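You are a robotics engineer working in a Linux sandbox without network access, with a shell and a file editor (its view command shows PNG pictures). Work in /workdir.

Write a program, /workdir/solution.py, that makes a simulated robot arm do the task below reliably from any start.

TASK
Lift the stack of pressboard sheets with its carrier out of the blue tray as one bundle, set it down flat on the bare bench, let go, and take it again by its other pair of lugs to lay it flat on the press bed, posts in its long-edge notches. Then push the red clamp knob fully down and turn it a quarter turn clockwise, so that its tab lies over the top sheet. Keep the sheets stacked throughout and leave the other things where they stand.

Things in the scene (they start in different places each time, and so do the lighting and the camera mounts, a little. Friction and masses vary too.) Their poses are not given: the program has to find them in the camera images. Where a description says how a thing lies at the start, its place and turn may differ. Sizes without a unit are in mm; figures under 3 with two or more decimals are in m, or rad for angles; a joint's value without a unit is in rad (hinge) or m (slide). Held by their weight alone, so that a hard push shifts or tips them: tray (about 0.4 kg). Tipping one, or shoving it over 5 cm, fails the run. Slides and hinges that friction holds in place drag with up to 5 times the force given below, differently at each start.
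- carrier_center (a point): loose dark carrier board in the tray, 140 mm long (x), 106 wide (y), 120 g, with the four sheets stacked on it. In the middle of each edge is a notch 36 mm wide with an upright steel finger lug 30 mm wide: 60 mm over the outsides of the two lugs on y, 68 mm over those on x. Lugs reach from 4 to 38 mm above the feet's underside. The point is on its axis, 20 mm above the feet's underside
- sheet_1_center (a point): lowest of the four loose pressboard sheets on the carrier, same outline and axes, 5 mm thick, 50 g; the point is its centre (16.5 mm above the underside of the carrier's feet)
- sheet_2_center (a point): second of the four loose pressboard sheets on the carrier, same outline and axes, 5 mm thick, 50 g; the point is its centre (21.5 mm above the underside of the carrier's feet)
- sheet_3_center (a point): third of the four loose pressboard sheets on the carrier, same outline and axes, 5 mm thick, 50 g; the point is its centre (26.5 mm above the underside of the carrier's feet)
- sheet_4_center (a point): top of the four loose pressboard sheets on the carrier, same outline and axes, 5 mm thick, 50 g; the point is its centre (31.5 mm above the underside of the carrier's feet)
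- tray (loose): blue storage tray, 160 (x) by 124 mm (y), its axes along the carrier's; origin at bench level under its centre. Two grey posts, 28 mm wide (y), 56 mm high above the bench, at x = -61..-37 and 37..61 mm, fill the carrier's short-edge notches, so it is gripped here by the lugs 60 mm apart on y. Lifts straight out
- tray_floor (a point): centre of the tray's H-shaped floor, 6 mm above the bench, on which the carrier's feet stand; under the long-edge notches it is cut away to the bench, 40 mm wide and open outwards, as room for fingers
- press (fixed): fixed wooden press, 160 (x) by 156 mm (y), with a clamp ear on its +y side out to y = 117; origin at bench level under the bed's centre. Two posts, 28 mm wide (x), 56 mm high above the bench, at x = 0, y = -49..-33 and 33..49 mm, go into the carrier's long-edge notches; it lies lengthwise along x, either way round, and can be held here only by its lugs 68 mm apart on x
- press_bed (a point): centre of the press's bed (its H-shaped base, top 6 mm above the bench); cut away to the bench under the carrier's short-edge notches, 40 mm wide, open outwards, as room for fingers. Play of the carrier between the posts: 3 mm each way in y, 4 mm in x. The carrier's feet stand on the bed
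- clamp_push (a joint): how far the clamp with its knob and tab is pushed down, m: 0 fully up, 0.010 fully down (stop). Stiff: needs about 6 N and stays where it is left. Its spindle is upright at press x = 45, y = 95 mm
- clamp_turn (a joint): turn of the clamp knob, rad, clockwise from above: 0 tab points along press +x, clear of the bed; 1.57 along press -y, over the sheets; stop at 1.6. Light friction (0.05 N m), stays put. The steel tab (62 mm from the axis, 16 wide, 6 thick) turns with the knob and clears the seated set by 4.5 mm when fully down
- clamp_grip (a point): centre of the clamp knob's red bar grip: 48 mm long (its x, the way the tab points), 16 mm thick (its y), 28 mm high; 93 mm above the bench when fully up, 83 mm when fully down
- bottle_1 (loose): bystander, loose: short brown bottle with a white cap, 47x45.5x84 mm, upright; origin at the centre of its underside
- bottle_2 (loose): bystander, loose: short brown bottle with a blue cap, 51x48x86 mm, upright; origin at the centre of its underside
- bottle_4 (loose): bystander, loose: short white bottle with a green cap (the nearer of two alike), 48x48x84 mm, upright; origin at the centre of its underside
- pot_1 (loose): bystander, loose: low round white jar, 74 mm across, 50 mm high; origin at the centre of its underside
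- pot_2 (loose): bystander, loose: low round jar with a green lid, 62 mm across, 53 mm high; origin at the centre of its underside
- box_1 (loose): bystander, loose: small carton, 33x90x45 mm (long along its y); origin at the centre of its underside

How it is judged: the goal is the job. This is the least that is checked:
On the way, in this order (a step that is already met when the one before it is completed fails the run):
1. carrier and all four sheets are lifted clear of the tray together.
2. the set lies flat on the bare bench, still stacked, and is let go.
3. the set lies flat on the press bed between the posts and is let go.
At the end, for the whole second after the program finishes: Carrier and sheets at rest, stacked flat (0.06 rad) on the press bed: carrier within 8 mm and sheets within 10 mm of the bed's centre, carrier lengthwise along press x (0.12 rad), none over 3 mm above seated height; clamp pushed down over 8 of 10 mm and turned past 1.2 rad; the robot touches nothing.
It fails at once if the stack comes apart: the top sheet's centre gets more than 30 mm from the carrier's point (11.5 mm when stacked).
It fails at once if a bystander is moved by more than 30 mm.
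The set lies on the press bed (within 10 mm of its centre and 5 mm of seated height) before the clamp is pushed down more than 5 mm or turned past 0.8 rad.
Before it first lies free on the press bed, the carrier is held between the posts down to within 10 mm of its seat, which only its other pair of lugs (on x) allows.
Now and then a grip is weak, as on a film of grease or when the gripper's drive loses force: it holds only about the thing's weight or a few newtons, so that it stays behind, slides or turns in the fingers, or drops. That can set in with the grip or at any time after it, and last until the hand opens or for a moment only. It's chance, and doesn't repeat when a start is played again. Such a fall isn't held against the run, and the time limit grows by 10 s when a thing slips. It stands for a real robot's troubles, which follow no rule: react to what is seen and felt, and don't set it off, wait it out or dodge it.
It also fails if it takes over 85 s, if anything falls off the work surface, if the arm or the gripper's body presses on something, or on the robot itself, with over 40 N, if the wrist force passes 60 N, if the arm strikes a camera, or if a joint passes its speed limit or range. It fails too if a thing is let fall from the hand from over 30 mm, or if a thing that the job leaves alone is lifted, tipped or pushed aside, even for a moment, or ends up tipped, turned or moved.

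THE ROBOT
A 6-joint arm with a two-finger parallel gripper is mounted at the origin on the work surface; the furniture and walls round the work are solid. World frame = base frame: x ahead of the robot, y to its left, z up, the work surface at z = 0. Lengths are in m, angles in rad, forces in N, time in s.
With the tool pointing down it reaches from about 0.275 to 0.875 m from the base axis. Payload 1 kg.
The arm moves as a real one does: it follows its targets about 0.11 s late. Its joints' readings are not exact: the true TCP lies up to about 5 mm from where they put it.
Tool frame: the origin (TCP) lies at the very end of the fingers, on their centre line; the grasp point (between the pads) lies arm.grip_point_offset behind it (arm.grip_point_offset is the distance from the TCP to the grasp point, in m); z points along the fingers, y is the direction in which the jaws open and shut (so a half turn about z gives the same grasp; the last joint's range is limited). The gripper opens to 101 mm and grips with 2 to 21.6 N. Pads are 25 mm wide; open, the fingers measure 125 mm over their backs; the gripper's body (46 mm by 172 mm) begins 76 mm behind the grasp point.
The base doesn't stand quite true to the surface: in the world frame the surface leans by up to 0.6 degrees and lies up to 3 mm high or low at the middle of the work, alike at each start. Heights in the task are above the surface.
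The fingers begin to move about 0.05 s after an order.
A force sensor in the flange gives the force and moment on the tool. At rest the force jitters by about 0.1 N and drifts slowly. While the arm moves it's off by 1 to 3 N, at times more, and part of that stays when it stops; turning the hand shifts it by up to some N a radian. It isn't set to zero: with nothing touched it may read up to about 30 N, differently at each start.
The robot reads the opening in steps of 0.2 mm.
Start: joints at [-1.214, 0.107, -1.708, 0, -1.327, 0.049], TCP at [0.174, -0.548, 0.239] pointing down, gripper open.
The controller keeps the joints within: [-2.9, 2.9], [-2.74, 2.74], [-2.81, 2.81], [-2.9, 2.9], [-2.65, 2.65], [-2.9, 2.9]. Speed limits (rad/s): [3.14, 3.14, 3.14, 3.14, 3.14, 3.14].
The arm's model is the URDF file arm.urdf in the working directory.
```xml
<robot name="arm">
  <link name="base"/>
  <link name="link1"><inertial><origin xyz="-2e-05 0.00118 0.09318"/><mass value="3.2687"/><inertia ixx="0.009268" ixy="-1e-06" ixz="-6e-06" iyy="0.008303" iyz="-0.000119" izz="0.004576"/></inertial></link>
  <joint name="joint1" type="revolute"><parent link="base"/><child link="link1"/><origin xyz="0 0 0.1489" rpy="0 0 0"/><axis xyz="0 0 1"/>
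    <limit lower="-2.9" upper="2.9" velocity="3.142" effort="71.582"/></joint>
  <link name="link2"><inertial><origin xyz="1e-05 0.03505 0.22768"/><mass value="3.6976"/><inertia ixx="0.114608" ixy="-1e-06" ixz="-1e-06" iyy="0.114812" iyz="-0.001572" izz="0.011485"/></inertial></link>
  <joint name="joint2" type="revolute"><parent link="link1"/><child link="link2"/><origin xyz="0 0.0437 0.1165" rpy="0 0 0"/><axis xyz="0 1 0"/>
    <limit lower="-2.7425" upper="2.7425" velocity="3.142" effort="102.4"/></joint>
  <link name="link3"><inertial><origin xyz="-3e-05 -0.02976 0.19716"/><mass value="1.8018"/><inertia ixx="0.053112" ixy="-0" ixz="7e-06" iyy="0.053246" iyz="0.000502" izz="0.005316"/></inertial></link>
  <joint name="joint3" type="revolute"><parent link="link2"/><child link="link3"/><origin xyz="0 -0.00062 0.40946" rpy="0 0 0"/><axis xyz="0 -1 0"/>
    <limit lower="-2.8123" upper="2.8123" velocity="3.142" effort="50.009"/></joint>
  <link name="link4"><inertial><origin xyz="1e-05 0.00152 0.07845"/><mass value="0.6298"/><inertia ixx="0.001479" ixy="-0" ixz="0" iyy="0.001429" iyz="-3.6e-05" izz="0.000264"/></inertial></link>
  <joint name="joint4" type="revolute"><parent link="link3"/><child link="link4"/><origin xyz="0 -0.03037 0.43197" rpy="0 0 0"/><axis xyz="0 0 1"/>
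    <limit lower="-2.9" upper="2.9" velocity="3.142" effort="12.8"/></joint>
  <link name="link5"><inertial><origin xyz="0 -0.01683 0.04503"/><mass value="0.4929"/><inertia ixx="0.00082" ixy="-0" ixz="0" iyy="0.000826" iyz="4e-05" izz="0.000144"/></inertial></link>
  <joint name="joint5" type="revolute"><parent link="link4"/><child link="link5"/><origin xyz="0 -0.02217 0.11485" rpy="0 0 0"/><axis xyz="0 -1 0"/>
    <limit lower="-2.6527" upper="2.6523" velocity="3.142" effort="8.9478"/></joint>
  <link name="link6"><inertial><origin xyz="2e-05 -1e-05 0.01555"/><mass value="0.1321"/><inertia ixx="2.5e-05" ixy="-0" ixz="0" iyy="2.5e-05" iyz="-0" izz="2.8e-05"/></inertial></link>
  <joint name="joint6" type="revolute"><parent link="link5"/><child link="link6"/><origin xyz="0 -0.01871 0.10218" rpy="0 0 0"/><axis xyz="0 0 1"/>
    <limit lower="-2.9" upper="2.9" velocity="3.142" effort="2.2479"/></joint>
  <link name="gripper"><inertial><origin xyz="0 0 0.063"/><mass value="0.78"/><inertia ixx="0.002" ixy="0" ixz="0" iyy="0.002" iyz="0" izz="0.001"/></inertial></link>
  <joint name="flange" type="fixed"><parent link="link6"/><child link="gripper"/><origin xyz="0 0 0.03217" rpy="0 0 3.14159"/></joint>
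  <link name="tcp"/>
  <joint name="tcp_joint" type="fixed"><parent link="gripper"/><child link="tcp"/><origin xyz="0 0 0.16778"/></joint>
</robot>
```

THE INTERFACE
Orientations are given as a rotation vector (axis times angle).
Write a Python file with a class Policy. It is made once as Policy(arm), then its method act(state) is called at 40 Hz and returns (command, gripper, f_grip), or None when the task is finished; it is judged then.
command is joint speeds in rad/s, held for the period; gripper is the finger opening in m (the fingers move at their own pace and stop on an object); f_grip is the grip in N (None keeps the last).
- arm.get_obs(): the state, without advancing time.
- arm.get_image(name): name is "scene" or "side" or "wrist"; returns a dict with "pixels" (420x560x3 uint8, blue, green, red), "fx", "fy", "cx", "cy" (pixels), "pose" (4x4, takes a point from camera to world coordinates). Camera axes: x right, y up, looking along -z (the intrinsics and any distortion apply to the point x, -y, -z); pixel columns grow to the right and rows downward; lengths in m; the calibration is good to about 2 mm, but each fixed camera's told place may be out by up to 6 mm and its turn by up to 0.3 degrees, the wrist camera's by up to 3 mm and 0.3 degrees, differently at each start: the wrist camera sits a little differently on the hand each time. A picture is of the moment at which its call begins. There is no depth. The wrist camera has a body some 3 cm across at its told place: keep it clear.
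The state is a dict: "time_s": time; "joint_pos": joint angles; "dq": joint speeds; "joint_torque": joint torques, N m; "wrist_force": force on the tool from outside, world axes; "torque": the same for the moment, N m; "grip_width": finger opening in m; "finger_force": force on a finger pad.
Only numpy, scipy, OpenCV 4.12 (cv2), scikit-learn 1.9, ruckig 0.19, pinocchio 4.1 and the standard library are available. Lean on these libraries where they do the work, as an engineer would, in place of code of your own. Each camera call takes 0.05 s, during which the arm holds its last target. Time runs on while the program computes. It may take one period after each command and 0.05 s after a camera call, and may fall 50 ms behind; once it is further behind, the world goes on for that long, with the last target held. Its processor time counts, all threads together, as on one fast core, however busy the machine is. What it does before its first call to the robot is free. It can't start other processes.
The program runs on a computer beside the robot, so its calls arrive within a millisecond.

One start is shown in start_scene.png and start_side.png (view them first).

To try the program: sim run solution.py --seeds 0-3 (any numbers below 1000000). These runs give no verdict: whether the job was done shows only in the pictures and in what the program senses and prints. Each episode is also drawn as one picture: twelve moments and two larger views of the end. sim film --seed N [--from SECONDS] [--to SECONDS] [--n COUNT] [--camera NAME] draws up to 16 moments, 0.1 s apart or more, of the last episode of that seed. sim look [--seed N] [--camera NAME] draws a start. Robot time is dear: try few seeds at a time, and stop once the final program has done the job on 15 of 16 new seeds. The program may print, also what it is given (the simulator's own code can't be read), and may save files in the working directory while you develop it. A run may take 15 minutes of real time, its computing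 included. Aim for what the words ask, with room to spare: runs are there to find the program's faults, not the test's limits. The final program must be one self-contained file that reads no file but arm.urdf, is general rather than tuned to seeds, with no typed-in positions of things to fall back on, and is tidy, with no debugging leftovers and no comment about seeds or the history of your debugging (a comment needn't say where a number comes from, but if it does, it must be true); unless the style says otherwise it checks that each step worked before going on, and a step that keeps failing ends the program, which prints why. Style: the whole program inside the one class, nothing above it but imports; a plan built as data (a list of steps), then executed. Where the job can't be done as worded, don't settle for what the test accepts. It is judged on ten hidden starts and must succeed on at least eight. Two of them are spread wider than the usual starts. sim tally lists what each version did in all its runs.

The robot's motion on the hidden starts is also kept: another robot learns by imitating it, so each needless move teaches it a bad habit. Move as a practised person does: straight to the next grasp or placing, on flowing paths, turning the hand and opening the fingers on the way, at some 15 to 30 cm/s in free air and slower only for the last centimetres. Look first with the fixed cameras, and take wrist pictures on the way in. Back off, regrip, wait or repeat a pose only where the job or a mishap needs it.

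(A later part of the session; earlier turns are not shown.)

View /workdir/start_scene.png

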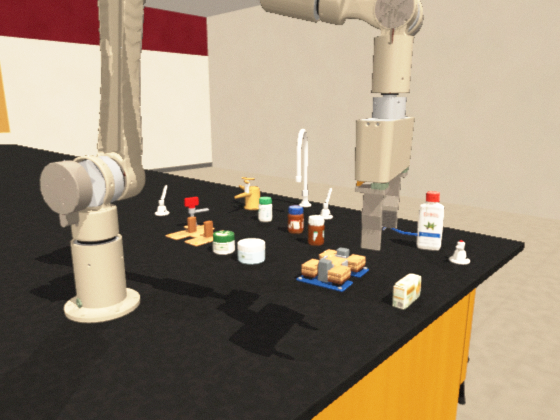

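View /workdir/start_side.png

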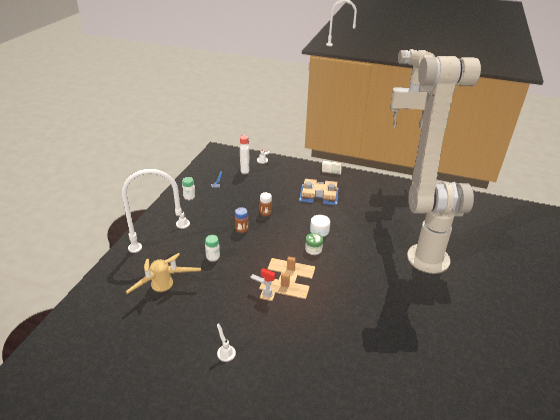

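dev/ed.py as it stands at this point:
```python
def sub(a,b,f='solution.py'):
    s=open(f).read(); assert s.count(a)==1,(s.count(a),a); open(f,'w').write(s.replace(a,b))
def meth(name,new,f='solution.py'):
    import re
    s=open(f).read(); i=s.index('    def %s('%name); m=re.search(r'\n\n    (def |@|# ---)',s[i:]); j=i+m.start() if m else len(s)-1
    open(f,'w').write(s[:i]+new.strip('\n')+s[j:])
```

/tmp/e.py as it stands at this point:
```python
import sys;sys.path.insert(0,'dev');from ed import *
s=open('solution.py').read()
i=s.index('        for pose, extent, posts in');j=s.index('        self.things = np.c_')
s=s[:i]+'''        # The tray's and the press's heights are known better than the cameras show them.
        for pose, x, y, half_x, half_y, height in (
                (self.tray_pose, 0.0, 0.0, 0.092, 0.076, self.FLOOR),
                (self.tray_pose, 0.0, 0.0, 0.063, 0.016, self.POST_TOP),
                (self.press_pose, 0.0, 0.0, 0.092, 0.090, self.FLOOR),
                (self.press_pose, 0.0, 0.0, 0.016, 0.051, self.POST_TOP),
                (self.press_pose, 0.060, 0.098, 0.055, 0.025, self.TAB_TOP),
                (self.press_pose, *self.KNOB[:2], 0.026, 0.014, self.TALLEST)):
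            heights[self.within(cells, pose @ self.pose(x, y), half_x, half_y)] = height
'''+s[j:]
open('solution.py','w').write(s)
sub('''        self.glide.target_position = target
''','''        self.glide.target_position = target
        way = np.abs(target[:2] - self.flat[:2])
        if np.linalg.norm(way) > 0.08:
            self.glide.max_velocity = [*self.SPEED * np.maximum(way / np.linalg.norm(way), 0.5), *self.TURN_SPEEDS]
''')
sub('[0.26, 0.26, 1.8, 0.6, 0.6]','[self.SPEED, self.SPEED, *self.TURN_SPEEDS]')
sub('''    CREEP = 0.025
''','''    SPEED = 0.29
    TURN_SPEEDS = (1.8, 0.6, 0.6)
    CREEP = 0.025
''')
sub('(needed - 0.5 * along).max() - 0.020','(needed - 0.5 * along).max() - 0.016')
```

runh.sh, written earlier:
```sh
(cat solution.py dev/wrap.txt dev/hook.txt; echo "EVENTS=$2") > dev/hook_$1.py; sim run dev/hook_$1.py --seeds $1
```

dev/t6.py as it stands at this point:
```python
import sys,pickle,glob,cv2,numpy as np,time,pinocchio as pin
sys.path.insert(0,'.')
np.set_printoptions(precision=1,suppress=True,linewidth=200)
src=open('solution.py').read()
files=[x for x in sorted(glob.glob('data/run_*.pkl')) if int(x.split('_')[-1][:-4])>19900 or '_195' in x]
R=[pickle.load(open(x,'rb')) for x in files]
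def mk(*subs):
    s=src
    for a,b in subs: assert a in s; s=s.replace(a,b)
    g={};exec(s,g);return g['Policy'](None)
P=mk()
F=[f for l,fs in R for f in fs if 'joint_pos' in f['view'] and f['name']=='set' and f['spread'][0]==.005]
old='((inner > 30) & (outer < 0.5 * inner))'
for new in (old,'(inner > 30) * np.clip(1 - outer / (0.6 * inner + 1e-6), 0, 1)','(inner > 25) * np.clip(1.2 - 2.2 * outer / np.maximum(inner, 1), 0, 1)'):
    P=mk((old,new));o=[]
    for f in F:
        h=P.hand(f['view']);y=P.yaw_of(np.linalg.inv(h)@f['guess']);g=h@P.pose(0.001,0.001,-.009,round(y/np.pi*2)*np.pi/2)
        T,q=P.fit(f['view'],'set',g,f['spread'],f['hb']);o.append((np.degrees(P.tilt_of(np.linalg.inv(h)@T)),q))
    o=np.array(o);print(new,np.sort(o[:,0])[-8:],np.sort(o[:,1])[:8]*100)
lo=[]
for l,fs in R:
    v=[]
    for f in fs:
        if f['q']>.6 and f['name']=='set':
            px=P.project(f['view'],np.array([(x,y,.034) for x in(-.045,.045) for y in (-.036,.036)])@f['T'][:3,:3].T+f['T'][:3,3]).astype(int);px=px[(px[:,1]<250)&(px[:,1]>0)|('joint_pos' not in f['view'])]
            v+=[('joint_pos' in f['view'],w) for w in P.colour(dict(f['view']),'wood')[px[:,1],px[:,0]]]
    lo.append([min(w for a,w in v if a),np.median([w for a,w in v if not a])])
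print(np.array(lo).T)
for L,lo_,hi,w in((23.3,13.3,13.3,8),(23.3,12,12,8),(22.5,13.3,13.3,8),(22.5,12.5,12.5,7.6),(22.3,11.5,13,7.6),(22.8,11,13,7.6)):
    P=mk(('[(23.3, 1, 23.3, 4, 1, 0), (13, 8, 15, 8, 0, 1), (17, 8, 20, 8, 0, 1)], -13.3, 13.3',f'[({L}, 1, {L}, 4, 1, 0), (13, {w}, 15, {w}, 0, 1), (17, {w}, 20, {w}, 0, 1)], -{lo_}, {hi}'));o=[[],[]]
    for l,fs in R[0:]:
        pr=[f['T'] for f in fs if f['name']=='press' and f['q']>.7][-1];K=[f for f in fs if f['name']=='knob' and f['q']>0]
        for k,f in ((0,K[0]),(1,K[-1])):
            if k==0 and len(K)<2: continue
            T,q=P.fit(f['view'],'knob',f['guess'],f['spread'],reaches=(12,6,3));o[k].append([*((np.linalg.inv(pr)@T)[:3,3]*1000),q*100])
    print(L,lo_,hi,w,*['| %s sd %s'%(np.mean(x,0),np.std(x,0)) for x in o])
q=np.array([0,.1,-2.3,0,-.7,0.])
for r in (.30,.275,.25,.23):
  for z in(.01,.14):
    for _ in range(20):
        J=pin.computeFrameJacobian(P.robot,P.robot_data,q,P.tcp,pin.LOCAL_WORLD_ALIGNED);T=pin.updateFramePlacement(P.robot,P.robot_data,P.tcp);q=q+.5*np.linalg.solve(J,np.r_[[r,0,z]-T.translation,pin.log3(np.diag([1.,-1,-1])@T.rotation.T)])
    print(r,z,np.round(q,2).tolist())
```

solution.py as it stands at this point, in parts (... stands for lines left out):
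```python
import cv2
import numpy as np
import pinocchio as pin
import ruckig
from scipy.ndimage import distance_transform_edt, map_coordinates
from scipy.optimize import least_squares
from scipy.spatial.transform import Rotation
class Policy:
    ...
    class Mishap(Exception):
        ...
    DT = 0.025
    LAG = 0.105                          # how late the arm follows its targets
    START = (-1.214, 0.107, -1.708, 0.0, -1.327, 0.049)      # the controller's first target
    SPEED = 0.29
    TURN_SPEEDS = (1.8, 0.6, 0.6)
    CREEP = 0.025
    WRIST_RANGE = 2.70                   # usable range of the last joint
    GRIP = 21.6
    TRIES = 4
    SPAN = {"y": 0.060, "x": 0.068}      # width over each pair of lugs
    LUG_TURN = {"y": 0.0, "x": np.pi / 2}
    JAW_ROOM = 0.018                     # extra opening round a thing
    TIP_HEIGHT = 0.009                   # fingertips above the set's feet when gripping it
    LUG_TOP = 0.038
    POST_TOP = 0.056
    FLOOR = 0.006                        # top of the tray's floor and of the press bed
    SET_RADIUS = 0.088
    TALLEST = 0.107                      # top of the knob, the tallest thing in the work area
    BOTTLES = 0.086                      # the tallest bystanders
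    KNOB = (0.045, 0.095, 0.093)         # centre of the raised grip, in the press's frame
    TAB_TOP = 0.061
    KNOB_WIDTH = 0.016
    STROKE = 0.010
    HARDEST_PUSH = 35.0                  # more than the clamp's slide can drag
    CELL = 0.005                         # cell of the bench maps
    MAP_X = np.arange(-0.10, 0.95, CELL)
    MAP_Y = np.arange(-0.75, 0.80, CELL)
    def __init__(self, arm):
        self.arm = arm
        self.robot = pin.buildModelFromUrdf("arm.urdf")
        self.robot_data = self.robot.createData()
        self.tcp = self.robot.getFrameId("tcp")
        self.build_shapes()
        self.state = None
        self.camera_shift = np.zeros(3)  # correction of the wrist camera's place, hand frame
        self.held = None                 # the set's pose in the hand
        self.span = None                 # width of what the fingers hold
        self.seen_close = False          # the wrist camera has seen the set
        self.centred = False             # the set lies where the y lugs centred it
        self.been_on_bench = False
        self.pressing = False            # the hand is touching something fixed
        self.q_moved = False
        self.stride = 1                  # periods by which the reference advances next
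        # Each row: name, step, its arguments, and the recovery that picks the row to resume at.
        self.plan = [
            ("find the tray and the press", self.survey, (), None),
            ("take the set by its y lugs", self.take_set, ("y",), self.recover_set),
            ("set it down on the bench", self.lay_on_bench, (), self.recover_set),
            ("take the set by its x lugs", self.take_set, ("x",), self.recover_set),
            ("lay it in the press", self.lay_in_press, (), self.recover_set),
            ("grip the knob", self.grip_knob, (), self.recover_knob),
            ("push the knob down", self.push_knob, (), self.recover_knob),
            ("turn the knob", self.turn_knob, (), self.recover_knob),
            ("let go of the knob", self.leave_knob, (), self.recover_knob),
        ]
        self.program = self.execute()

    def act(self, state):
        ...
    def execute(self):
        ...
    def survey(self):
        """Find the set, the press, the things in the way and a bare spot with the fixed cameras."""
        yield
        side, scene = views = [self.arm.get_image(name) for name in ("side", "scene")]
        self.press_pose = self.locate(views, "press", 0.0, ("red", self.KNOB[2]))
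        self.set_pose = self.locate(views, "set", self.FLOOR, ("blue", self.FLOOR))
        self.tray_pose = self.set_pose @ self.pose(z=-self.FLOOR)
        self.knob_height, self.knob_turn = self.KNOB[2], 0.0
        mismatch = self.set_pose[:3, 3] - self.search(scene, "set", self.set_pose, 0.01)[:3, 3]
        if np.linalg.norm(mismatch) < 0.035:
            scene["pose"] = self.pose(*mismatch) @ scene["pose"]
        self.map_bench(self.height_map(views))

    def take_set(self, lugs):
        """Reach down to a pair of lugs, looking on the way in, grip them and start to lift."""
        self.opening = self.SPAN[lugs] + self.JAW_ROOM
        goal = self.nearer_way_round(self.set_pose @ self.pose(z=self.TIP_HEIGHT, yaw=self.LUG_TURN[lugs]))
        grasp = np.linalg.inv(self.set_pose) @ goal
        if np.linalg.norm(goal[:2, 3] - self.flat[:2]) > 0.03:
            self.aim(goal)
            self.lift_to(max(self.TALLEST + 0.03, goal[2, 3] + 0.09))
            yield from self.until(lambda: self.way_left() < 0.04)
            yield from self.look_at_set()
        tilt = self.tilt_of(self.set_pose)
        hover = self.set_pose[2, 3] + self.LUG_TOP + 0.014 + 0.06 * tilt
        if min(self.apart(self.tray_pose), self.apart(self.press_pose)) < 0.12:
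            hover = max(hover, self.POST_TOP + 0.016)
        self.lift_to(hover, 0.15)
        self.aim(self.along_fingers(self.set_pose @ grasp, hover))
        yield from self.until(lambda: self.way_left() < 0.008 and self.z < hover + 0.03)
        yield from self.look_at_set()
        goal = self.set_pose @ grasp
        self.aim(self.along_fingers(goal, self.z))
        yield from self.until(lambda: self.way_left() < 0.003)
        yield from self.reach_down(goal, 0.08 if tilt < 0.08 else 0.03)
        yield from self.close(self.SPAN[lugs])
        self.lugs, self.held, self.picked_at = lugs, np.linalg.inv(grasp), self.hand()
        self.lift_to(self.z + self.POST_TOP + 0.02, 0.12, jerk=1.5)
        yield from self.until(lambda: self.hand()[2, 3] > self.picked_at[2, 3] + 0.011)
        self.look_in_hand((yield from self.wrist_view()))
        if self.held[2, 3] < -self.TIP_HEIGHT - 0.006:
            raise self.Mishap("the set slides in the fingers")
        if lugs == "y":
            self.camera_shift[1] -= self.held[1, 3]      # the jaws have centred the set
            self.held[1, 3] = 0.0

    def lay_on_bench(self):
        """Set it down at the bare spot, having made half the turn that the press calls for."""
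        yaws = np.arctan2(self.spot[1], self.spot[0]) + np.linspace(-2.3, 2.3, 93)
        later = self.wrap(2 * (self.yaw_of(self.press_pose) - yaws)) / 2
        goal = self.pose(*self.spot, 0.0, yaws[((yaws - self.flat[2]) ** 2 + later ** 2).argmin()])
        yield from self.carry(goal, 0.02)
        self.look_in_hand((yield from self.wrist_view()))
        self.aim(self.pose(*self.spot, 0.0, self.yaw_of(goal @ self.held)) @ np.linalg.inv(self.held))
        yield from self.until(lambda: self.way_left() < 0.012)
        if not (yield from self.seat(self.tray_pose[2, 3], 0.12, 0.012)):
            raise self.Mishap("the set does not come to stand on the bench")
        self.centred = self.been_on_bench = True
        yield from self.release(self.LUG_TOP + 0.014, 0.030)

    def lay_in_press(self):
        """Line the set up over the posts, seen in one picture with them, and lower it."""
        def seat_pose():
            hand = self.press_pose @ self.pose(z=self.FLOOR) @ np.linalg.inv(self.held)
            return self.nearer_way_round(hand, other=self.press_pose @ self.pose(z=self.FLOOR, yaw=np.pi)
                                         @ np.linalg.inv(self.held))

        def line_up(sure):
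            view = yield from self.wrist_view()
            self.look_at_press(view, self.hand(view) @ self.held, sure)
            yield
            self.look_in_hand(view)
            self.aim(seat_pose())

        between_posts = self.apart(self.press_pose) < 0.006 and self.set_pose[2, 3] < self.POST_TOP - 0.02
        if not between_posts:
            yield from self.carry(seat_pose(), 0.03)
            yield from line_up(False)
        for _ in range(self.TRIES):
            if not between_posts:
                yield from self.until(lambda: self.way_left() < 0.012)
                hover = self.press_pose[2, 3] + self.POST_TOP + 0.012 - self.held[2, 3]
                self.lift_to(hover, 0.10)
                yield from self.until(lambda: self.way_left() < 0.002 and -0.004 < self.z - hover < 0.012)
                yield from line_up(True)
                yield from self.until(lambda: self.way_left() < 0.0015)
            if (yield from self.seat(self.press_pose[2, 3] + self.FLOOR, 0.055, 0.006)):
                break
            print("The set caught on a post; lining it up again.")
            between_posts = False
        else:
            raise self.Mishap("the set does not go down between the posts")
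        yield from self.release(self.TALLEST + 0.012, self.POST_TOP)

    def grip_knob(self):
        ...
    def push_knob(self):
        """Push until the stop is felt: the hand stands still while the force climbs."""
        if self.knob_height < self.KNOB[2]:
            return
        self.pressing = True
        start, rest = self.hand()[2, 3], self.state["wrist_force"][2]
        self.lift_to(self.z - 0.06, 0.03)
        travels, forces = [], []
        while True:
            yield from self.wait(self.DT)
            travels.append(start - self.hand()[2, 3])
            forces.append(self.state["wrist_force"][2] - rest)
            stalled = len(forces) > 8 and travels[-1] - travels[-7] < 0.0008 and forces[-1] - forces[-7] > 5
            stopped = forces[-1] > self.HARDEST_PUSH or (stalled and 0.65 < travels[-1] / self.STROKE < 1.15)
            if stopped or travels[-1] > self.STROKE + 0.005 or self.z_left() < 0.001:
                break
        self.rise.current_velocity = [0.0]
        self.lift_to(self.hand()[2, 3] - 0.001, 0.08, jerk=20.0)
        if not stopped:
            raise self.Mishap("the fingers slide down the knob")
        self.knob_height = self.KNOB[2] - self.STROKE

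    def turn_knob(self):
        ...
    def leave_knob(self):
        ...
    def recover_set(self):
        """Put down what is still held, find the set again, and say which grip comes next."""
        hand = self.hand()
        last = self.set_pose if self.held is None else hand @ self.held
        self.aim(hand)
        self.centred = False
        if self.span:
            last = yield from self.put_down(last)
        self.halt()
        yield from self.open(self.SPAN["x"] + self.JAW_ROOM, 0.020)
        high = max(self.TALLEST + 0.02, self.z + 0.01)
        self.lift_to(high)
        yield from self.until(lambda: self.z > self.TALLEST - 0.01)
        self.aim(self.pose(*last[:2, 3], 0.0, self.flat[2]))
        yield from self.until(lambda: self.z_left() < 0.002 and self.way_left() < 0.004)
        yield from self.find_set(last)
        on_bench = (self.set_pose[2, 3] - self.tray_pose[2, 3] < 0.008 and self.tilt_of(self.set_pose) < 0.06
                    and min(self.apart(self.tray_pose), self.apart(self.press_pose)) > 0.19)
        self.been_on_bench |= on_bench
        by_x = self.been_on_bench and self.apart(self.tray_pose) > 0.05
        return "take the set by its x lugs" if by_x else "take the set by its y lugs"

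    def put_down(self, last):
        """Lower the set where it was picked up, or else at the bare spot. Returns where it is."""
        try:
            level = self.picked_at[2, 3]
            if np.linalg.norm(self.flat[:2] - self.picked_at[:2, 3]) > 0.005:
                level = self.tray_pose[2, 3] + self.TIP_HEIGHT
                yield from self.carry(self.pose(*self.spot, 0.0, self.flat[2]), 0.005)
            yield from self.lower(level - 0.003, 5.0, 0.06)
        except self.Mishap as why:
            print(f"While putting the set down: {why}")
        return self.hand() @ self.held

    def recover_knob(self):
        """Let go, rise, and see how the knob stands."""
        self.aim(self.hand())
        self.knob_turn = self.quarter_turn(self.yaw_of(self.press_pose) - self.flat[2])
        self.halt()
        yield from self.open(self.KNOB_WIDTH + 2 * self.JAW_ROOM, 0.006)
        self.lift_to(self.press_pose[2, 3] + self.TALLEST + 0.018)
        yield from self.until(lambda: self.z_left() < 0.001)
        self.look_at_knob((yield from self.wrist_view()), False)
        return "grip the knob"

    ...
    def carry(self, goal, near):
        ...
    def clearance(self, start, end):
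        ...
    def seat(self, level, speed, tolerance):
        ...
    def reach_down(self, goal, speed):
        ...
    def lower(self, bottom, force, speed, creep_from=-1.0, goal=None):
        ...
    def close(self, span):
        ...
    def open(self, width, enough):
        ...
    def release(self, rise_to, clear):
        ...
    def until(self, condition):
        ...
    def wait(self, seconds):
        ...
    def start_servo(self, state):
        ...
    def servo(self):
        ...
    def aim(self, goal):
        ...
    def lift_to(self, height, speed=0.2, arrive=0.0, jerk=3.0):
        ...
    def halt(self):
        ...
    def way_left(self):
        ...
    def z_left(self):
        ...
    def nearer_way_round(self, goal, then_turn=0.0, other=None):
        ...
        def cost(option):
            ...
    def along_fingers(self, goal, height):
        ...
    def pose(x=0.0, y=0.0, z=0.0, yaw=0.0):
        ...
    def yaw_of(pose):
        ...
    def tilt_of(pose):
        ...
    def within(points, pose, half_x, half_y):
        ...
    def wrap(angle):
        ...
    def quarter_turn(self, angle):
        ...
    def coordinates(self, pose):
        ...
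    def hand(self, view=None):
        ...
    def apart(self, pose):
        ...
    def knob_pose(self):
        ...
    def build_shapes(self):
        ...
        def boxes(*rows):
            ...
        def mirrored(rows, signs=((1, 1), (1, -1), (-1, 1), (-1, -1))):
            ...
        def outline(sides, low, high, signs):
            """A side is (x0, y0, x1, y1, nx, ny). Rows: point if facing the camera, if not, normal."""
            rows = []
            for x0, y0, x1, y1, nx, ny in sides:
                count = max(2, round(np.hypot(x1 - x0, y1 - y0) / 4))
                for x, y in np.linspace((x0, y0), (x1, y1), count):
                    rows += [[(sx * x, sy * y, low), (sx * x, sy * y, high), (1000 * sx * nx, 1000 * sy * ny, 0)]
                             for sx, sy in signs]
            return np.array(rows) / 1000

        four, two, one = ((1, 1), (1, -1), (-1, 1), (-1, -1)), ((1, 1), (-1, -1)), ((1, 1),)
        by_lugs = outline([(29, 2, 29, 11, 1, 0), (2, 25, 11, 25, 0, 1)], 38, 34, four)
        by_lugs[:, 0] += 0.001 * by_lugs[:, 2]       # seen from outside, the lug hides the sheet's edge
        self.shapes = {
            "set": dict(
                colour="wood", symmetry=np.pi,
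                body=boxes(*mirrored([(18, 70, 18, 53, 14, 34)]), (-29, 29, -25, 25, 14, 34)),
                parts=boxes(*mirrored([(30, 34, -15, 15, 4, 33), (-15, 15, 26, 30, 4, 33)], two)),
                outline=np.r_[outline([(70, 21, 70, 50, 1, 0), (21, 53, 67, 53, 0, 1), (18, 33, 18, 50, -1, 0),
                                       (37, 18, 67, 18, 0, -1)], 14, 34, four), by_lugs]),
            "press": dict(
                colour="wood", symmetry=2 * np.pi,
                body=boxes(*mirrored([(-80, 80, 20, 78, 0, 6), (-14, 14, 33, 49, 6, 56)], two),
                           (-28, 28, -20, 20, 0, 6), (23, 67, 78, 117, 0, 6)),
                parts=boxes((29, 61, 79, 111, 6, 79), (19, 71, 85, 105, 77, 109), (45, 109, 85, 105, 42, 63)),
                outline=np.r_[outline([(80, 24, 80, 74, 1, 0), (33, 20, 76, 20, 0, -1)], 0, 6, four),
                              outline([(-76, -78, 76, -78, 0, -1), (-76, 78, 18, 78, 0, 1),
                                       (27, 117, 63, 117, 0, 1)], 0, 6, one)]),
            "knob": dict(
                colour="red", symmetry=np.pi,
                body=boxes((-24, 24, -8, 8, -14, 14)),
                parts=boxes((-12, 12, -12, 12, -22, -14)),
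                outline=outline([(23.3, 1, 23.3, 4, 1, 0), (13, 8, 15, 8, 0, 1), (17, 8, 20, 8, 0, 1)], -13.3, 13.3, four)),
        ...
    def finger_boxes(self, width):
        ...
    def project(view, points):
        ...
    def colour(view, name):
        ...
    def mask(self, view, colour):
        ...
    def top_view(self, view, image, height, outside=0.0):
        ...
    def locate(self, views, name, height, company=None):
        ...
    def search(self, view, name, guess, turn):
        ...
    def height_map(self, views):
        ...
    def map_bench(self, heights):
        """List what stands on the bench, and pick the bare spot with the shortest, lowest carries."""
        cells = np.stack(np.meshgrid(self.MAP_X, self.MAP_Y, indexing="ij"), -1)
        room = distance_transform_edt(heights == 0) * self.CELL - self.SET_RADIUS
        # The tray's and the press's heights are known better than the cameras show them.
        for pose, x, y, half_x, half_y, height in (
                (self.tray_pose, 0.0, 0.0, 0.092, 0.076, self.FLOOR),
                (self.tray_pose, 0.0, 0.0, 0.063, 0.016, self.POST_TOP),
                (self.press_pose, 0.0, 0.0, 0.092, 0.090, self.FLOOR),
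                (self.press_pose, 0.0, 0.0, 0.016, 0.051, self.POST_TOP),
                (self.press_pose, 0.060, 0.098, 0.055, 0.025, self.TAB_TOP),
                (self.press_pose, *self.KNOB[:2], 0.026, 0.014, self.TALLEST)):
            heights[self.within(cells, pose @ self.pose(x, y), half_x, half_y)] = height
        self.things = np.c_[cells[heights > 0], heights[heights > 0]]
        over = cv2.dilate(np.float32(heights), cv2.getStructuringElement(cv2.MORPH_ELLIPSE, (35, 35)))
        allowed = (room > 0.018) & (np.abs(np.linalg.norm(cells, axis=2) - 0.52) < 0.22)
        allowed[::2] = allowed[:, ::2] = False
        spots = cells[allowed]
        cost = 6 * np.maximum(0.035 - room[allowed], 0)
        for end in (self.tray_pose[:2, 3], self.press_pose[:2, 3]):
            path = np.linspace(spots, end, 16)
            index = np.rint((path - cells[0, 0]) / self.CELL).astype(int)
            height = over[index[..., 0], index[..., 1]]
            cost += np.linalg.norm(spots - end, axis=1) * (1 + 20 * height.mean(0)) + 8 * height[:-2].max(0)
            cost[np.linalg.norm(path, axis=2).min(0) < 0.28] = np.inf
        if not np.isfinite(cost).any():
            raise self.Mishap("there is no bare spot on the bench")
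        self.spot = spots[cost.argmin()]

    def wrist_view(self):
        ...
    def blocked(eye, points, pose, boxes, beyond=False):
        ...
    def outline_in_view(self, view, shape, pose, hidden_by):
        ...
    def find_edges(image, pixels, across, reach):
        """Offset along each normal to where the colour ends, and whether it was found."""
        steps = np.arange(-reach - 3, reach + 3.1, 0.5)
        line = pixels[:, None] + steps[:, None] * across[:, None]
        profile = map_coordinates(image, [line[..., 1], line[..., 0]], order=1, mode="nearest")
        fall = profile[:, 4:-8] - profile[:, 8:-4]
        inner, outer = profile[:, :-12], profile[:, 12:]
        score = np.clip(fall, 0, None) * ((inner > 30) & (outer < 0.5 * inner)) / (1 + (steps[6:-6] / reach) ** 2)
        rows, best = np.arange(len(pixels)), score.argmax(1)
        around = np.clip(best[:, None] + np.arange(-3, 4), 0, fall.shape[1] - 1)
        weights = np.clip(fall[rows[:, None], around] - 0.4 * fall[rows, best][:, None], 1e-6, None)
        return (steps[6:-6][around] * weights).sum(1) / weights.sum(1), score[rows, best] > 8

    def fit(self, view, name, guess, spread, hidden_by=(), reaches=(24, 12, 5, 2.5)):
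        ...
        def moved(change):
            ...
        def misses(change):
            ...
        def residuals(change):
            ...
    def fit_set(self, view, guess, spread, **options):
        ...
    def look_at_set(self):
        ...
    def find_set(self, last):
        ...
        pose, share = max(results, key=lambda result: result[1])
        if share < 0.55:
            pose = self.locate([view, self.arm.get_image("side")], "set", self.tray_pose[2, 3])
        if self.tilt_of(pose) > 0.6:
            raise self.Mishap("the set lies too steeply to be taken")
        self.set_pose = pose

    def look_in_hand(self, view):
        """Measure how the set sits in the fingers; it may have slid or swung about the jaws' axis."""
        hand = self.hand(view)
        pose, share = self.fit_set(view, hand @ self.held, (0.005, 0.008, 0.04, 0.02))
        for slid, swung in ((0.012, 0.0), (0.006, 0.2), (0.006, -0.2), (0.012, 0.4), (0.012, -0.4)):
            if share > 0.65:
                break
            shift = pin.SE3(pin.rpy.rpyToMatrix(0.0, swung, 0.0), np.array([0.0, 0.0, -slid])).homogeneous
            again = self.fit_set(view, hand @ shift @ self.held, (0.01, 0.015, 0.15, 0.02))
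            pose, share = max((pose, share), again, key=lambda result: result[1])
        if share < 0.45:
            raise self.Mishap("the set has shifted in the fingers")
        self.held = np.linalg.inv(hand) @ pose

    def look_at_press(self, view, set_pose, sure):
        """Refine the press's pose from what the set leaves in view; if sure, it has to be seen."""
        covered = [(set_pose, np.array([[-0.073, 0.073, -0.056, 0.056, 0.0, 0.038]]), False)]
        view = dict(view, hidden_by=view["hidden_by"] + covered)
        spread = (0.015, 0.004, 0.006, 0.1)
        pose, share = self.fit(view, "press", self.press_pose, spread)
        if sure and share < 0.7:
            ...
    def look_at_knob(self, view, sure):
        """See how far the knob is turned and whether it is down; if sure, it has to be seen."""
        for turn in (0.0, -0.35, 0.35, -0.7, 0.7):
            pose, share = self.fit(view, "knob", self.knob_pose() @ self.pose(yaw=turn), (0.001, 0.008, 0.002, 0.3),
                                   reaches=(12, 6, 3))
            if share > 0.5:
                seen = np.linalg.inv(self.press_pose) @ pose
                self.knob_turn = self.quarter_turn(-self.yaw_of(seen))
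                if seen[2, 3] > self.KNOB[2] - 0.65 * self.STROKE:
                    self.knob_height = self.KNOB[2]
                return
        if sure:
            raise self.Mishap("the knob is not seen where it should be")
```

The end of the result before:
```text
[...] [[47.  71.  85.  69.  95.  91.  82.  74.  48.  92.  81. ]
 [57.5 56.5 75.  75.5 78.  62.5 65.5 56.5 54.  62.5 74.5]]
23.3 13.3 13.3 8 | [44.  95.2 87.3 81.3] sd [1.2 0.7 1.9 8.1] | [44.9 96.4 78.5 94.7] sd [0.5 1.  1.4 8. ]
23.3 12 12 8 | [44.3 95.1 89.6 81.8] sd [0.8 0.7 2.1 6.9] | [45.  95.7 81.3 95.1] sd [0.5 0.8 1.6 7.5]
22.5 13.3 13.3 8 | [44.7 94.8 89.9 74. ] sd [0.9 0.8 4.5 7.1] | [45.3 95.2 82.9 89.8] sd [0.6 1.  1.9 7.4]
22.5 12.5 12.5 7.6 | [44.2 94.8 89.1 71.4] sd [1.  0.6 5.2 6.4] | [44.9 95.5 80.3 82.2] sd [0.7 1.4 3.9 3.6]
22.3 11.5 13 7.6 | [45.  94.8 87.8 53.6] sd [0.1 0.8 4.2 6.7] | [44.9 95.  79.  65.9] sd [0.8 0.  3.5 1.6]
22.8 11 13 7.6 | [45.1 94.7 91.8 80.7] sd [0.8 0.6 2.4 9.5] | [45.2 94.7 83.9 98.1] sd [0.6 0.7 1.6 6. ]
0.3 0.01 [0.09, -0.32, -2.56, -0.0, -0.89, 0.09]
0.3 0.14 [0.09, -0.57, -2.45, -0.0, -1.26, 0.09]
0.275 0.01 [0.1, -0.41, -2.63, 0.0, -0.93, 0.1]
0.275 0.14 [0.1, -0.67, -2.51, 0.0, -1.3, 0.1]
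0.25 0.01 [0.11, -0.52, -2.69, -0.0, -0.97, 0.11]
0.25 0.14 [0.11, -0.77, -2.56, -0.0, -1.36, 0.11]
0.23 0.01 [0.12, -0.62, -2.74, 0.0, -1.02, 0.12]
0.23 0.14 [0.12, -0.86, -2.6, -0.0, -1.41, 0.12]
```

```bash
cd /workdir; cat > /tmp/e.py <<'E'
import sys;sys.path.insert(0,'dev');from ed import *
sub('''outline=outline([(23.3, 1, 23.3, 4, 1, 0), (13, 8, 15, 8, 0, 1), (17, 8, 20, 8, 0, 1)], -13.3, 13.3, four)),''',
'''outline=outline([(22.8, 1, 22.8, 4, 1, 0), (13, 7.6, 15, 7.6, 0, 1), (17, 7.6, 20, 7.6, 0, 1)],
                                -11, 13, four)),         # a little inside the bar, whose edges are rounded''')
sub('self.KNOB[2] - 0.65 * self.STROKE','self.KNOB[2] - 0.45 * self.STROKE')
sub('inner, outer = profile[:, :-12], profile[:, 12:]','inner, outer = np.maximum(profile[:, :-12], profile[:, 4:-8]), profile[:, 12:]')
meth('look_in_hand','''
    def look_in_hand(self, view):
        """Measure how the set sits in the fingers; it may have slid or swung about the jaws' axis."""
        hand = self.hand(view)
        pose, share = self.fit_set(view, hand @ self.held, (0.005, 0.008, 0.002, 0.02))
        for slid, swung in ((0.0, 0.0), (0.012, 0.0), (0.006, 0.2), (0.006, -0.2), (0.012, 0.4), (0.012, -0.4)):
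            if share > 0.7:
                break
            shift = pin.SE3(pin.rpy.rpyToMatrix(0.0, swung, 0.0), np.array([0.0, 0.0, -slid])).homogeneous
            other, agrees = self.fit_set(view, hand @ shift @ self.held, (0.01, 0.015, 0.1, 0.02))
            if agrees > share + 0.15:
                pose, share = other, agrees
        if share < 0.45:
            raise self.Mishap("the set has shifted in the fingers")
        self.held = np.linalg.inv(hand) @ pose
''')
meth('open','''
    def open(self, width):
        """Open to a width, going on as soon as the fingers have let go."""
        self.span = self.held = None
        self.opening = width
        clear = min(self.state["grip_width"] + 0.005, width - 0.002)
        yield from self.until(lambda: self.state["grip_width"] > clear)
        self.pressing = False
''')
s=open('solution.py').read()
for a in (', 0.006)',', 0.020)',', 0.004)'): s=s.replace('JAW_ROOM'+a,'JAW_ROOM)')
open('solution.py','w').write(s)
sub('yield from self.carry(seat_pose(), 0.03)','yield from self.carry(seat_pose(), 0.018)')
sub('0.055, 0.006)','0.055, 0.012)')
sub('np.linalg.norm(mismatch) < 0.035','np.linalg.norm(mismatch) < 0.05')
sub('''            cost[np.linalg.norm(path, axis=2).min(0) < 0.28] = np.inf
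        if not np.isfinite(cost).any():
''','''            cost += 200 * np.maximum(0.285 - np.linalg.norm(path, axis=2).min(0), 0)
        if not len(spots):
''')
sub("- 0.52) < 0.22)","- 0.52) < 0.215)")
sub('''        if self.held[2, 3] < -self.TIP_HEIGHT - 0.006:
            raise self.Mishap("the set slides in the fingers")
''','''        if self.held[2, 3] < -self.TIP_HEIGHT - 0.006:
            raise self.Mishap("the set slides in the fingers")
        if self.state["finger_force"] < self.GRIP / 3:
            raise self.Mishap("the grip is weak")
''')
sub('''            stalled = len(forces) > 8 and travels[-1] - travels[-7] < 0.0008 and forces[-1] - forces[-7] > 5
''','''            stalled = (len(forces) > 8 and travels[-1] - travels[-7] < 0.0008
                       and forces[-1] > max(forces[-7] + 4, 20.0))
''')
sub('''        self.aim(hand)
        self.centred = False
        if self.span:
            last = yield from self.put_down(last)
        self.halt()
        yield from self.open(self.SPAN["x"] + self.JAW_ROOM)
        high = max(self.TALLEST + 0.02, self.z + 0.01)
        self.lift_to(high)
        yield from self.until(lambda: self.z > self.TALLEST - 0.01)
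        self.aim(self.pose(*last[:2, 3], 0.0, self.flat[2]))
''','''        self.aim(hand)
        self.halt()
        self.centred = False
        if self.span:
            last = yield from self.put_down()
            self.halt()
        yield from self.open(self.SPAN["x"] + self.JAW_ROOM)
        high = self.POST_TOP + 0.025 if self.above_pick() else self.TALLEST + 0.02
        self.lift_to(max(high, self.z))
        yield from self.until(lambda: self.z > high - 0.03)
        self.aim(self.pose(*last[:2, 3], 0.0, self.flat[2]))
''')
sub('def put_down(self, last):','def put_down(self):')
sub('if np.linalg.norm(self.flat[:2] - self.picked_at[:2, 3]) > 0.005:','if not self.above_pick():')
sub('''    def recover_knob(''','''    def above_pick(self):
        return self.picked_at is not None and np.linalg.norm(self.flat[:2] - self.picked_at[:2, 3]) < 0.008

    def recover_knob(''')
sub('''        self.span = None                 #''','''        self.picked_at = None            # the hand's pose at its last grip on the set
        self.span = None                 #''')
sub('self.lugs, self.held, self.picked_at = lugs, np.linalg.inv(grasp), self.hand()','self.held, self.picked_at = np.linalg.inv(grasp), self.hand()')
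E
python /tmp/e.py; cat > dev/t7.py <<'E'
import sys,pickle,glob,cv2,numpy as np
sys.path.insert(0,'.');from solution import Policy
np.set_printoptions(precision=1,suppress=True,linewidth=200)
R=[pickle.load(open(x,'rb')) for x in sorted(glob.glob('data/run_*.pkl')) if int(x.split('_')[-1][:-4])>19900 or '_195' in x]
P=Policy(None);o=[]
for l,fs in R:
  for f in fs:
    if 'joint_pos' in f['view'] and f['name']=='set' and f['spread'][0]==.005:
        h=P.hand(f['view']);y=P.yaw_of(np.linalg.inv(h)@f['guess']);P.held=P.pose(0.001,0.001,-.009,round(y/np.pi*2)*np.pi/2)
        P.press_pose=f['hb'][0][0];P.tray_pose=f['hb'][1][0] if len(f['hb'])>1 else np.eye(4)
        P.look_in_hand(dict(f['view']));o.append([*P.held[:3,3]*1000,np.degrees(P.tilt_of(P.held))])
o=np.array(o);print(o.min(0),o.max(0),o.std(0))
for gain in (.6,.8,1,1.12,1.25):
    o=[]
    for l,fs in R:
      for f in fs:
        if f['q']>.7 and 'joint_pos' in f['view']:
            v=dict(f['view'],pixels=cv2.convertScaleAbs(f['view']['pixels'],alpha=gain));T,q=P.fit(v,f['name'],f['guess'],f['spread'],f['hb'],**f['k']);o.append((np.linalg.norm((T-f['T'])[:2,3])*1000,q))
    o=np.array(o);print(gain,len(o),np.sort(o[:,0])[-6:],np.sort(o[:,1])[:8]*100)
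E
OMP_NUM_THREADS=1 python dev/t7.py
```

```text
[ -3.   -1.3 -11.4   0. ] [ 0.5  2.  -8.4  0.3] [0.5 0.6 0.7 0. ]
0.6 129 [2.2 2.2 2.2 2.2 2.5 2.7] [58.3 70.4 78.8 79.2 81.5 83.3 83.3 83.3]
0.8 129 [2.2 2.3 2.3 2.4 2.5 2.7] [58.3 79.2 79.6 80.3 83.3 83.3 83.3 83.3]
1 129 [2.2 2.3 2.3 2.4 2.5 2.7] [58.3 79.2 79.6 80.3 81.5 83.3 83.3 83.3]
1.12 129 [2.2 2.3 2.3 2.4 2.6 2.7] [58.3 79.2 79.6 80.3 81.5 83.3 83.3 83.3]
1.25 129 [2.3 2.3 2.3 2.6 2.9 2.9] [58.3 66.1 79.2 79.2 80.2 80.3 83.3 83.3]
```

```bash
cd /workdir; cat > /tmp/e.py <<'E'
import sys;sys.path.insert(0,'dev');from ed import *
sub('''        pose, share = self.fit_set(view, hand @ self.held, (0.005, 0.008, 0.002, 0.02))
''','''        for reaches in ((4, 3, 2.5), (24, 12, 5, 2.5)):
            pose, share = self.fit_set(view, hand @ self.held, (0.005, 0.008, 0.002, 0.02), reaches=reaches)
            if share > 0.8:
                break
''')
E
python /tmp/e.py; OMP_NUM_THREADS=1 python dev/t7.py | head -1
bash dev/runh.sh 5 '[("set it down","s.way_left()<0.004 and s.z<0.045",.2),("lay it","s.z<0.045 and s.way_left()<.002 and np.linalg.norm(s.flat[:2]-s.press_pose[:2,3])<.01",.2),("push","True",1.0)]' &
bash dev/runh.sh 10 '[("set it down","0.1<s.way_left()<0.15",.05),("lay it","s.z>0.03",.2),("turn","True",1.5)]' > /tmp/o2; wait; cat /tmp/o2
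```

```text
[ -1.1  -1.3 -11.4   0. ] [ 0.5  2.  -8.4  0.3] [0.4 0.6 0.7 0. ]
seed 5: ran (23.26 s, 0.31 s of it while the program computed)
  peaks (forces smoothed over 0.04 s; joint_speed as a share of its limit): {'wrist_N': 18.17, 'joint_speed': 0.2}
  printed:
    5.69 INDUCED [ 0.489 -0.135  0.06 ]
    5.9 s: could not set it down on the bench: the set does not come to stand on the bench
    While putting the set down: the grip is lost
    9.9 s: could not take the set by its y lugs: the fingers met something on the way down
    13.9 s: could not take the set by its y lugs: the fingers met something on the way down
    17.9 s: could not take the set by its y lugs: the fingers met something on the way down
    22.0 s: could not take the set by its y lugs: the fingers met something on the way down
    Giving up: 'take the set by its y lugs' keeps failing: the fingers met something on the way down
    data/run_138416_20414.pkl shift [0.  0.2 0. ] [0.0, 0.0, 4.3, 7.2, 11.0, 15.0, 19.0] minclear 28 maxq6 0.33 weak 10 [(5.77, 0.0), (5.79, 0.0), (5.82, 0.0), (5.84, 0.0), (5.87, 0.0), (5.89, 0.1)]
seed 5 drawn, picture: /workdir/pics/film_34_5.png
1 run
seed 10: ran (18.0 s, 2.25 s of it while the program computed)
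  peaks (forces smoothed over 0.04 s; joint_speed as a share of its limit): {'wrist_N': 4.45, 'joint_speed': 0.58}
  printed:
    7.99 INDUCED [ 0.323 -0.076  0.118]
    8.2 s: could not set it down on the bench: the grip is lost
       9.49 set   xyz  289.5 -121.3   13.2 ypr    5.9  14.5  17.6 q 0.30 | in hand xyz  -10.1   18.2 -115.3 ypr    9.3  14.7  17.7
       9.49 set   xyz  285.4 -110.9   28.0 ypr   38.4  10.6 -10.3 q 0.46 | in hand xyz  -14.7   28.4 -100.5 ypr   41.7  10.7 -10.1
       9.49 set   xyz  298.5 -125.2   29.8 ypr    0.1  -6.4  16.4 q 0.26 | in hand xyz   -0.8   14.9  -98.7 ypr    3.4  -6.2  16.4
       9.49 set   xyz  285.4 -110.8   27.8 ypr   38.4  10.7 -10.1 q 0.46 | in hand xyz  -14.7   28.4 -100.7 ypr   41.8  10.9  -9.9
       9.49 set   xyz  297.8 -125.0   29.1 ypr    0.7  -4.8  15.3 q 0.27 | in hand xyz   -1.5   15.0  -99.4 ypr    4.1  -4.5  15.3
       9.49 set   xyz  298.2 -108.3   70.8 ypr  -66.3  -2.8  12.6 q 0.18 | in hand xyz   -1.9   31.7  -57.7 ypr  -63.0  -2.7  12.4
       9.49 set   xyz  284.2 -123.2    5.1 ypr   13.1   0.0   0.0 q 0.40 | in hand xyz  -15.3   16.0 -123.3 ypr   16.4   0.3   0.1
       9.49 set   xyz  190.9 -128.6   -1.6 ypr  -76.9   0.0   0.0 q 0.29 | in hand xyz -108.1    5.2 -129.6 ypr  -73.6   0.1  -0.2
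       9.49 set   xyz  344.8  -77.4    0.4 ypr  -57.7   0.0   0.0 q 0.07 | in hand xyz   42.6   65.3 -128.3 ypr  -54.4   0.1  -0.2
       9.49 set   xyz  298.2 -197.4    3.4 ypr    8.9   0.0   0.0 q 0.19 | in hand xyz    3.0  -57.2 -125.1 ypr   12.2   0.3   0.1
       10.89 set   xyz  283.2 -104.7   16.6 ypr   37.7  -0.1  -0.1 q 0.39 | in hand xyz  -22.7    3.5  -52.9 ypr   84.4  -0.0   0.0
       10.89 set   xyz  296.2 -122.9  -10.4 ypr    1.7   0.5  -0.9 q 0.39 | in hand xyz   -0.6    0.5  -80.0 ypr   48.4   0.7  -0.9
    10.9 s: could not take the set by its x lugs: the set is not seen where it should be
       11.74 set   xyz  285.0 -106.2   11.9 ypr   37.6  -0.1  -4.6 q 0.42 | in hand xyz  -16.0    1.9 -109.6 ypr   90.2  -0.0  -4.5
       11.74 set   xyz  284.9 -106.0   11.5 ypr   37.7  -0.0  -4.2 q 0.42 | in hand xyz  -16.2    1.9 -110.0 ypr   90.2   0.1  -4.1
       11.74 set   xyz  291.4 -115.4   35.5 ypr   37.5  -0.4 -18.9 q 0.38 | in hand xyz   -4.7    1.3  -86.0 ypr   90.1  -0.3 -18.8
       11.74 set   xyz  292.1 -122.4   19.2 ypr    8.3  -4.6   8.1 q 0.33 | in hand xyz    1.2   -2.4 -102.3 ypr   60.8  -4.4   8.2
       11.74 set   xyz  291.4 -115.5   35.7 ypr   37.5  -0.4 -19.0 q 0.38 | in hand xyz   -4.7    1.3  -85.8 ypr   90.1  -0.4 -18.9
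       11.74 set   xyz  292.1 -122.5   19.2 ypr    8.3  -4.6   8.2 q 0.32 | in hand xyz    1.3   -2.4 -102.3 ypr   60.8  -4.4   8.3
       11.74 set   xyz  282.4 -104.5    6.7 ypr   37.5  -0.0   0.0 q 0.40 | in hand xyz  -18.9    0.8 -114.7 ypr   90.1   0.0   0.1
       11.74 set   xyz  345.1  -75.1   -0.3 ypr  -57.0   0.0   0.0 q 0.17 | in hand xyz   -4.2   68.4 -121.9 ypr   -4.5   0.1  -0.1
       11.74 set   xyz  194.9 -144.0    5.1 ypr   13.4  -0.0   0.0 q 0.18 | in hand xyz  -40.7  -92.7 -116.2 ypr   66.0   0.1   0.1
       11.74 set   xyz  294.3  -57.2    1.3 ypr    0.4   0.0   0.0 q 0.23 | in hand xyz  -49.3   39.0 -120.2 ypr   53.0   0.1   0.0
       12.97 set   xyz  295.1 -109.2   14.2 ypr   27.5   0.3  -0.2 q 0.17 | in hand xyz   -7.8    5.9  -80.1 ypr   86.7   0.5   0.0
       12.97 set   xyz  284.9 -102.7    7.1 ypr   37.8   0.4  -0.8 q 0.36 | in hand xyz  -18.7    0.5  -87.2 ypr   97.0   0.6  -0.6
    13.0 s: could not take the set by its x lugs: the set is not seen where it should be
       13.70 set   xyz  307.4 -119.0   51.1 ypr   10.9 -35.8  16.3 q 0.29 | in hand xyz    7.9   12.1  -70.2 ypr   70.1 -35.6  16.4
       13.70 set   xyz  285.2 -104.9   10.2 ypr   37.5  -0.0  -2.9 q 0.42 | in hand xyz  -15.7    0.1 -111.0 ypr   96.8   0.1  -2.8
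       13.70 set   xyz  291.3 -117.6   36.5 ypr   32.6  -7.9 -15.8 q 0.35 | in hand xyz   -1.6   -1.1  -84.8 ypr   91.8  -7.8 -15.7
       13.70 set   xyz  290.9 -122.6   16.8 ypr    7.9  -3.3   9.5 q 0.30 | in hand xyz    2.4   -4.0 -104.4 ypr   67.1  -3.1   9.6
       13.70 set   xyz  287.0 -118.0   33.9 ypr   37.6  -0.1 -18.1 q 0.36 | in hand xyz   -3.4   -4.9  -87.3 ypr   96.9   0.1 -18.0
       13.70 set   xyz  296.1 -134.6   55.0 ypr  116.2  25.9 -10.6 q 0.23 | in hand xyz   15.5   -5.6  -66.2 ypr  175.5  25.8 -10.4
       13.70 set   xyz  283.9 -102.9    6.2 ypr   37.2  -0.1   0.0 q 0.31 | in hand xyz  -18.1    0.0 -115.0 ypr   96.5   0.1   0.2
       13.70 set   xyz  186.6 -149.8    1.4 ypr   21.1  -0.0   0.0 q 0.20 | in hand xyz  -27.6 -107.6 -119.6 ypr   80.3   0.1   0.1
       13.70 set   xyz  336.6 -151.5   -1.4 ypr   37.8   0.0   0.0 q 0.16 | in hand xyz   50.6   20.5 -122.8 ypr   97.0   0.1   0.1
       13.70 set   xyz  301.5  -57.1   -1.1 ypr   -0.8  -0.0   0.0 q 0.15 | in hand xyz  -48.4   38.6 -122.4 ypr   58.4   0.2   0.0
       14.78 set   xyz  286.0 -122.5    5.9 ypr   12.9  -0.6   0.1 q 0.39 | in hand xyz   -2.4   -1.3  -86.6 ypr   79.5  -0.5   0.2
       14.78 set   xyz  285.8 -101.1    5.8 ypr   37.7   0.2   0.4 q 0.34 | in hand xyz  -22.2    7.0  -86.6 ypr  104.4   0.3   0.5
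    14.8 s: could not take the set by its x lugs: the set is not seen where it should be
       15.53 set   xyz  286.2 -122.6    6.6 ypr   12.8  -1.0   0.1 q 0.38 | in hand xyz   -2.3   -0.9 -115.7 ypr   79.7  -0.9   0.2
       15.53 set   xyz  285.3 -104.9   10.3 ypr   37.7   0.1  -3.0 q 0.43 | in hand xyz  -18.9    5.2 -112.0 ypr  104.5   0.3  -2.9
       15.53 set   xyz  288.3 -116.9   30.8 ypr   20.3 -25.6  -8.7 q 0.34 | in hand xyz   -6.7    3.3  -91.4 ypr   87.1 -25.5  -8.5
       15.53 set   xyz  292.0 -125.6   15.2 ypr    7.5  -7.8   4.5 q 0.36 | in hand xyz    2.8    3.2 -107.0 ypr   74.3  -7.6   4.6
       15.53 set   xyz  290.4 -118.8   36.2 ypr   16.8 -27.4  -4.5 q 0.27 | in hand xyz   -4.1    4.4  -86.1 ypr   83.5 -27.2  -4.4
       15.53 set   xyz  282.9 -118.1   35.7 ypr   39.4  11.9 -13.2 q 0.35 | in hand xyz   -7.6   -2.1  -86.6 ypr  106.3  12.0 -13.0
       15.53 set   xyz  284.7 -102.1    6.0 ypr   37.1  -0.1   0.0 q 0.30 | in hand xyz  -21.8    5.8 -116.2 ypr  103.9   0.1   0.2
       15.53 set   xyz  193.4 -147.4    1.9 ypr   21.2  -0.0   0.0 q 0.21 | in hand xyz  -16.0  -96.1 -120.0 ypr   88.1   0.1   0.1
       15.53 set   xyz  335.6 -152.1   -1.4 ypr   37.7   0.0  -0.0 q 0.13 | in hand xyz   44.2   32.9 -123.8 ypr  104.6   0.1   0.2
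       15.53 set   xyz  264.9  -88.8   -1.4 ypr   55.4  -0.0  -0.0 q 0.10 | in hand xyz  -41.8   -7.2 -123.5 ypr  122.3   0.1   0.2
       16.55 set   xyz  286.0 -122.5    5.8 ypr   12.9  -0.6   0.0 q 0.38 | in hand xyz   -1.1   -0.5  -86.4 ypr   79.5  -0.6   0.0
       16.55 set   xyz  285.8 -101.3    6.2 ypr   37.6   0.0   0.3 q 0.33 | in hand xyz  -20.6    7.7  -86.0 ypr  104.2   0.0   0.3
    16.6 s: could not take the set by its x lugs: the set is not seen where it should be
    Giving up: 'take the set by its x lugs' keeps failing: the set is not seen where it should be
    data/run_124537_20404.pkl shift [ 0. -2.  0.] [0.0, 0.0, 6.2, 9.5, 11.7, 13.7, 15.5] minclear 21 maxq6 0.85 weak 5 [(8.07, 0.0), (8.09, 0.0), (8.12, 0.0), (8.14, 0.0), (8.17, 0.0)]
seed 10 drawn, picture: /workdir/pics/film_35_10.png
1 run
```

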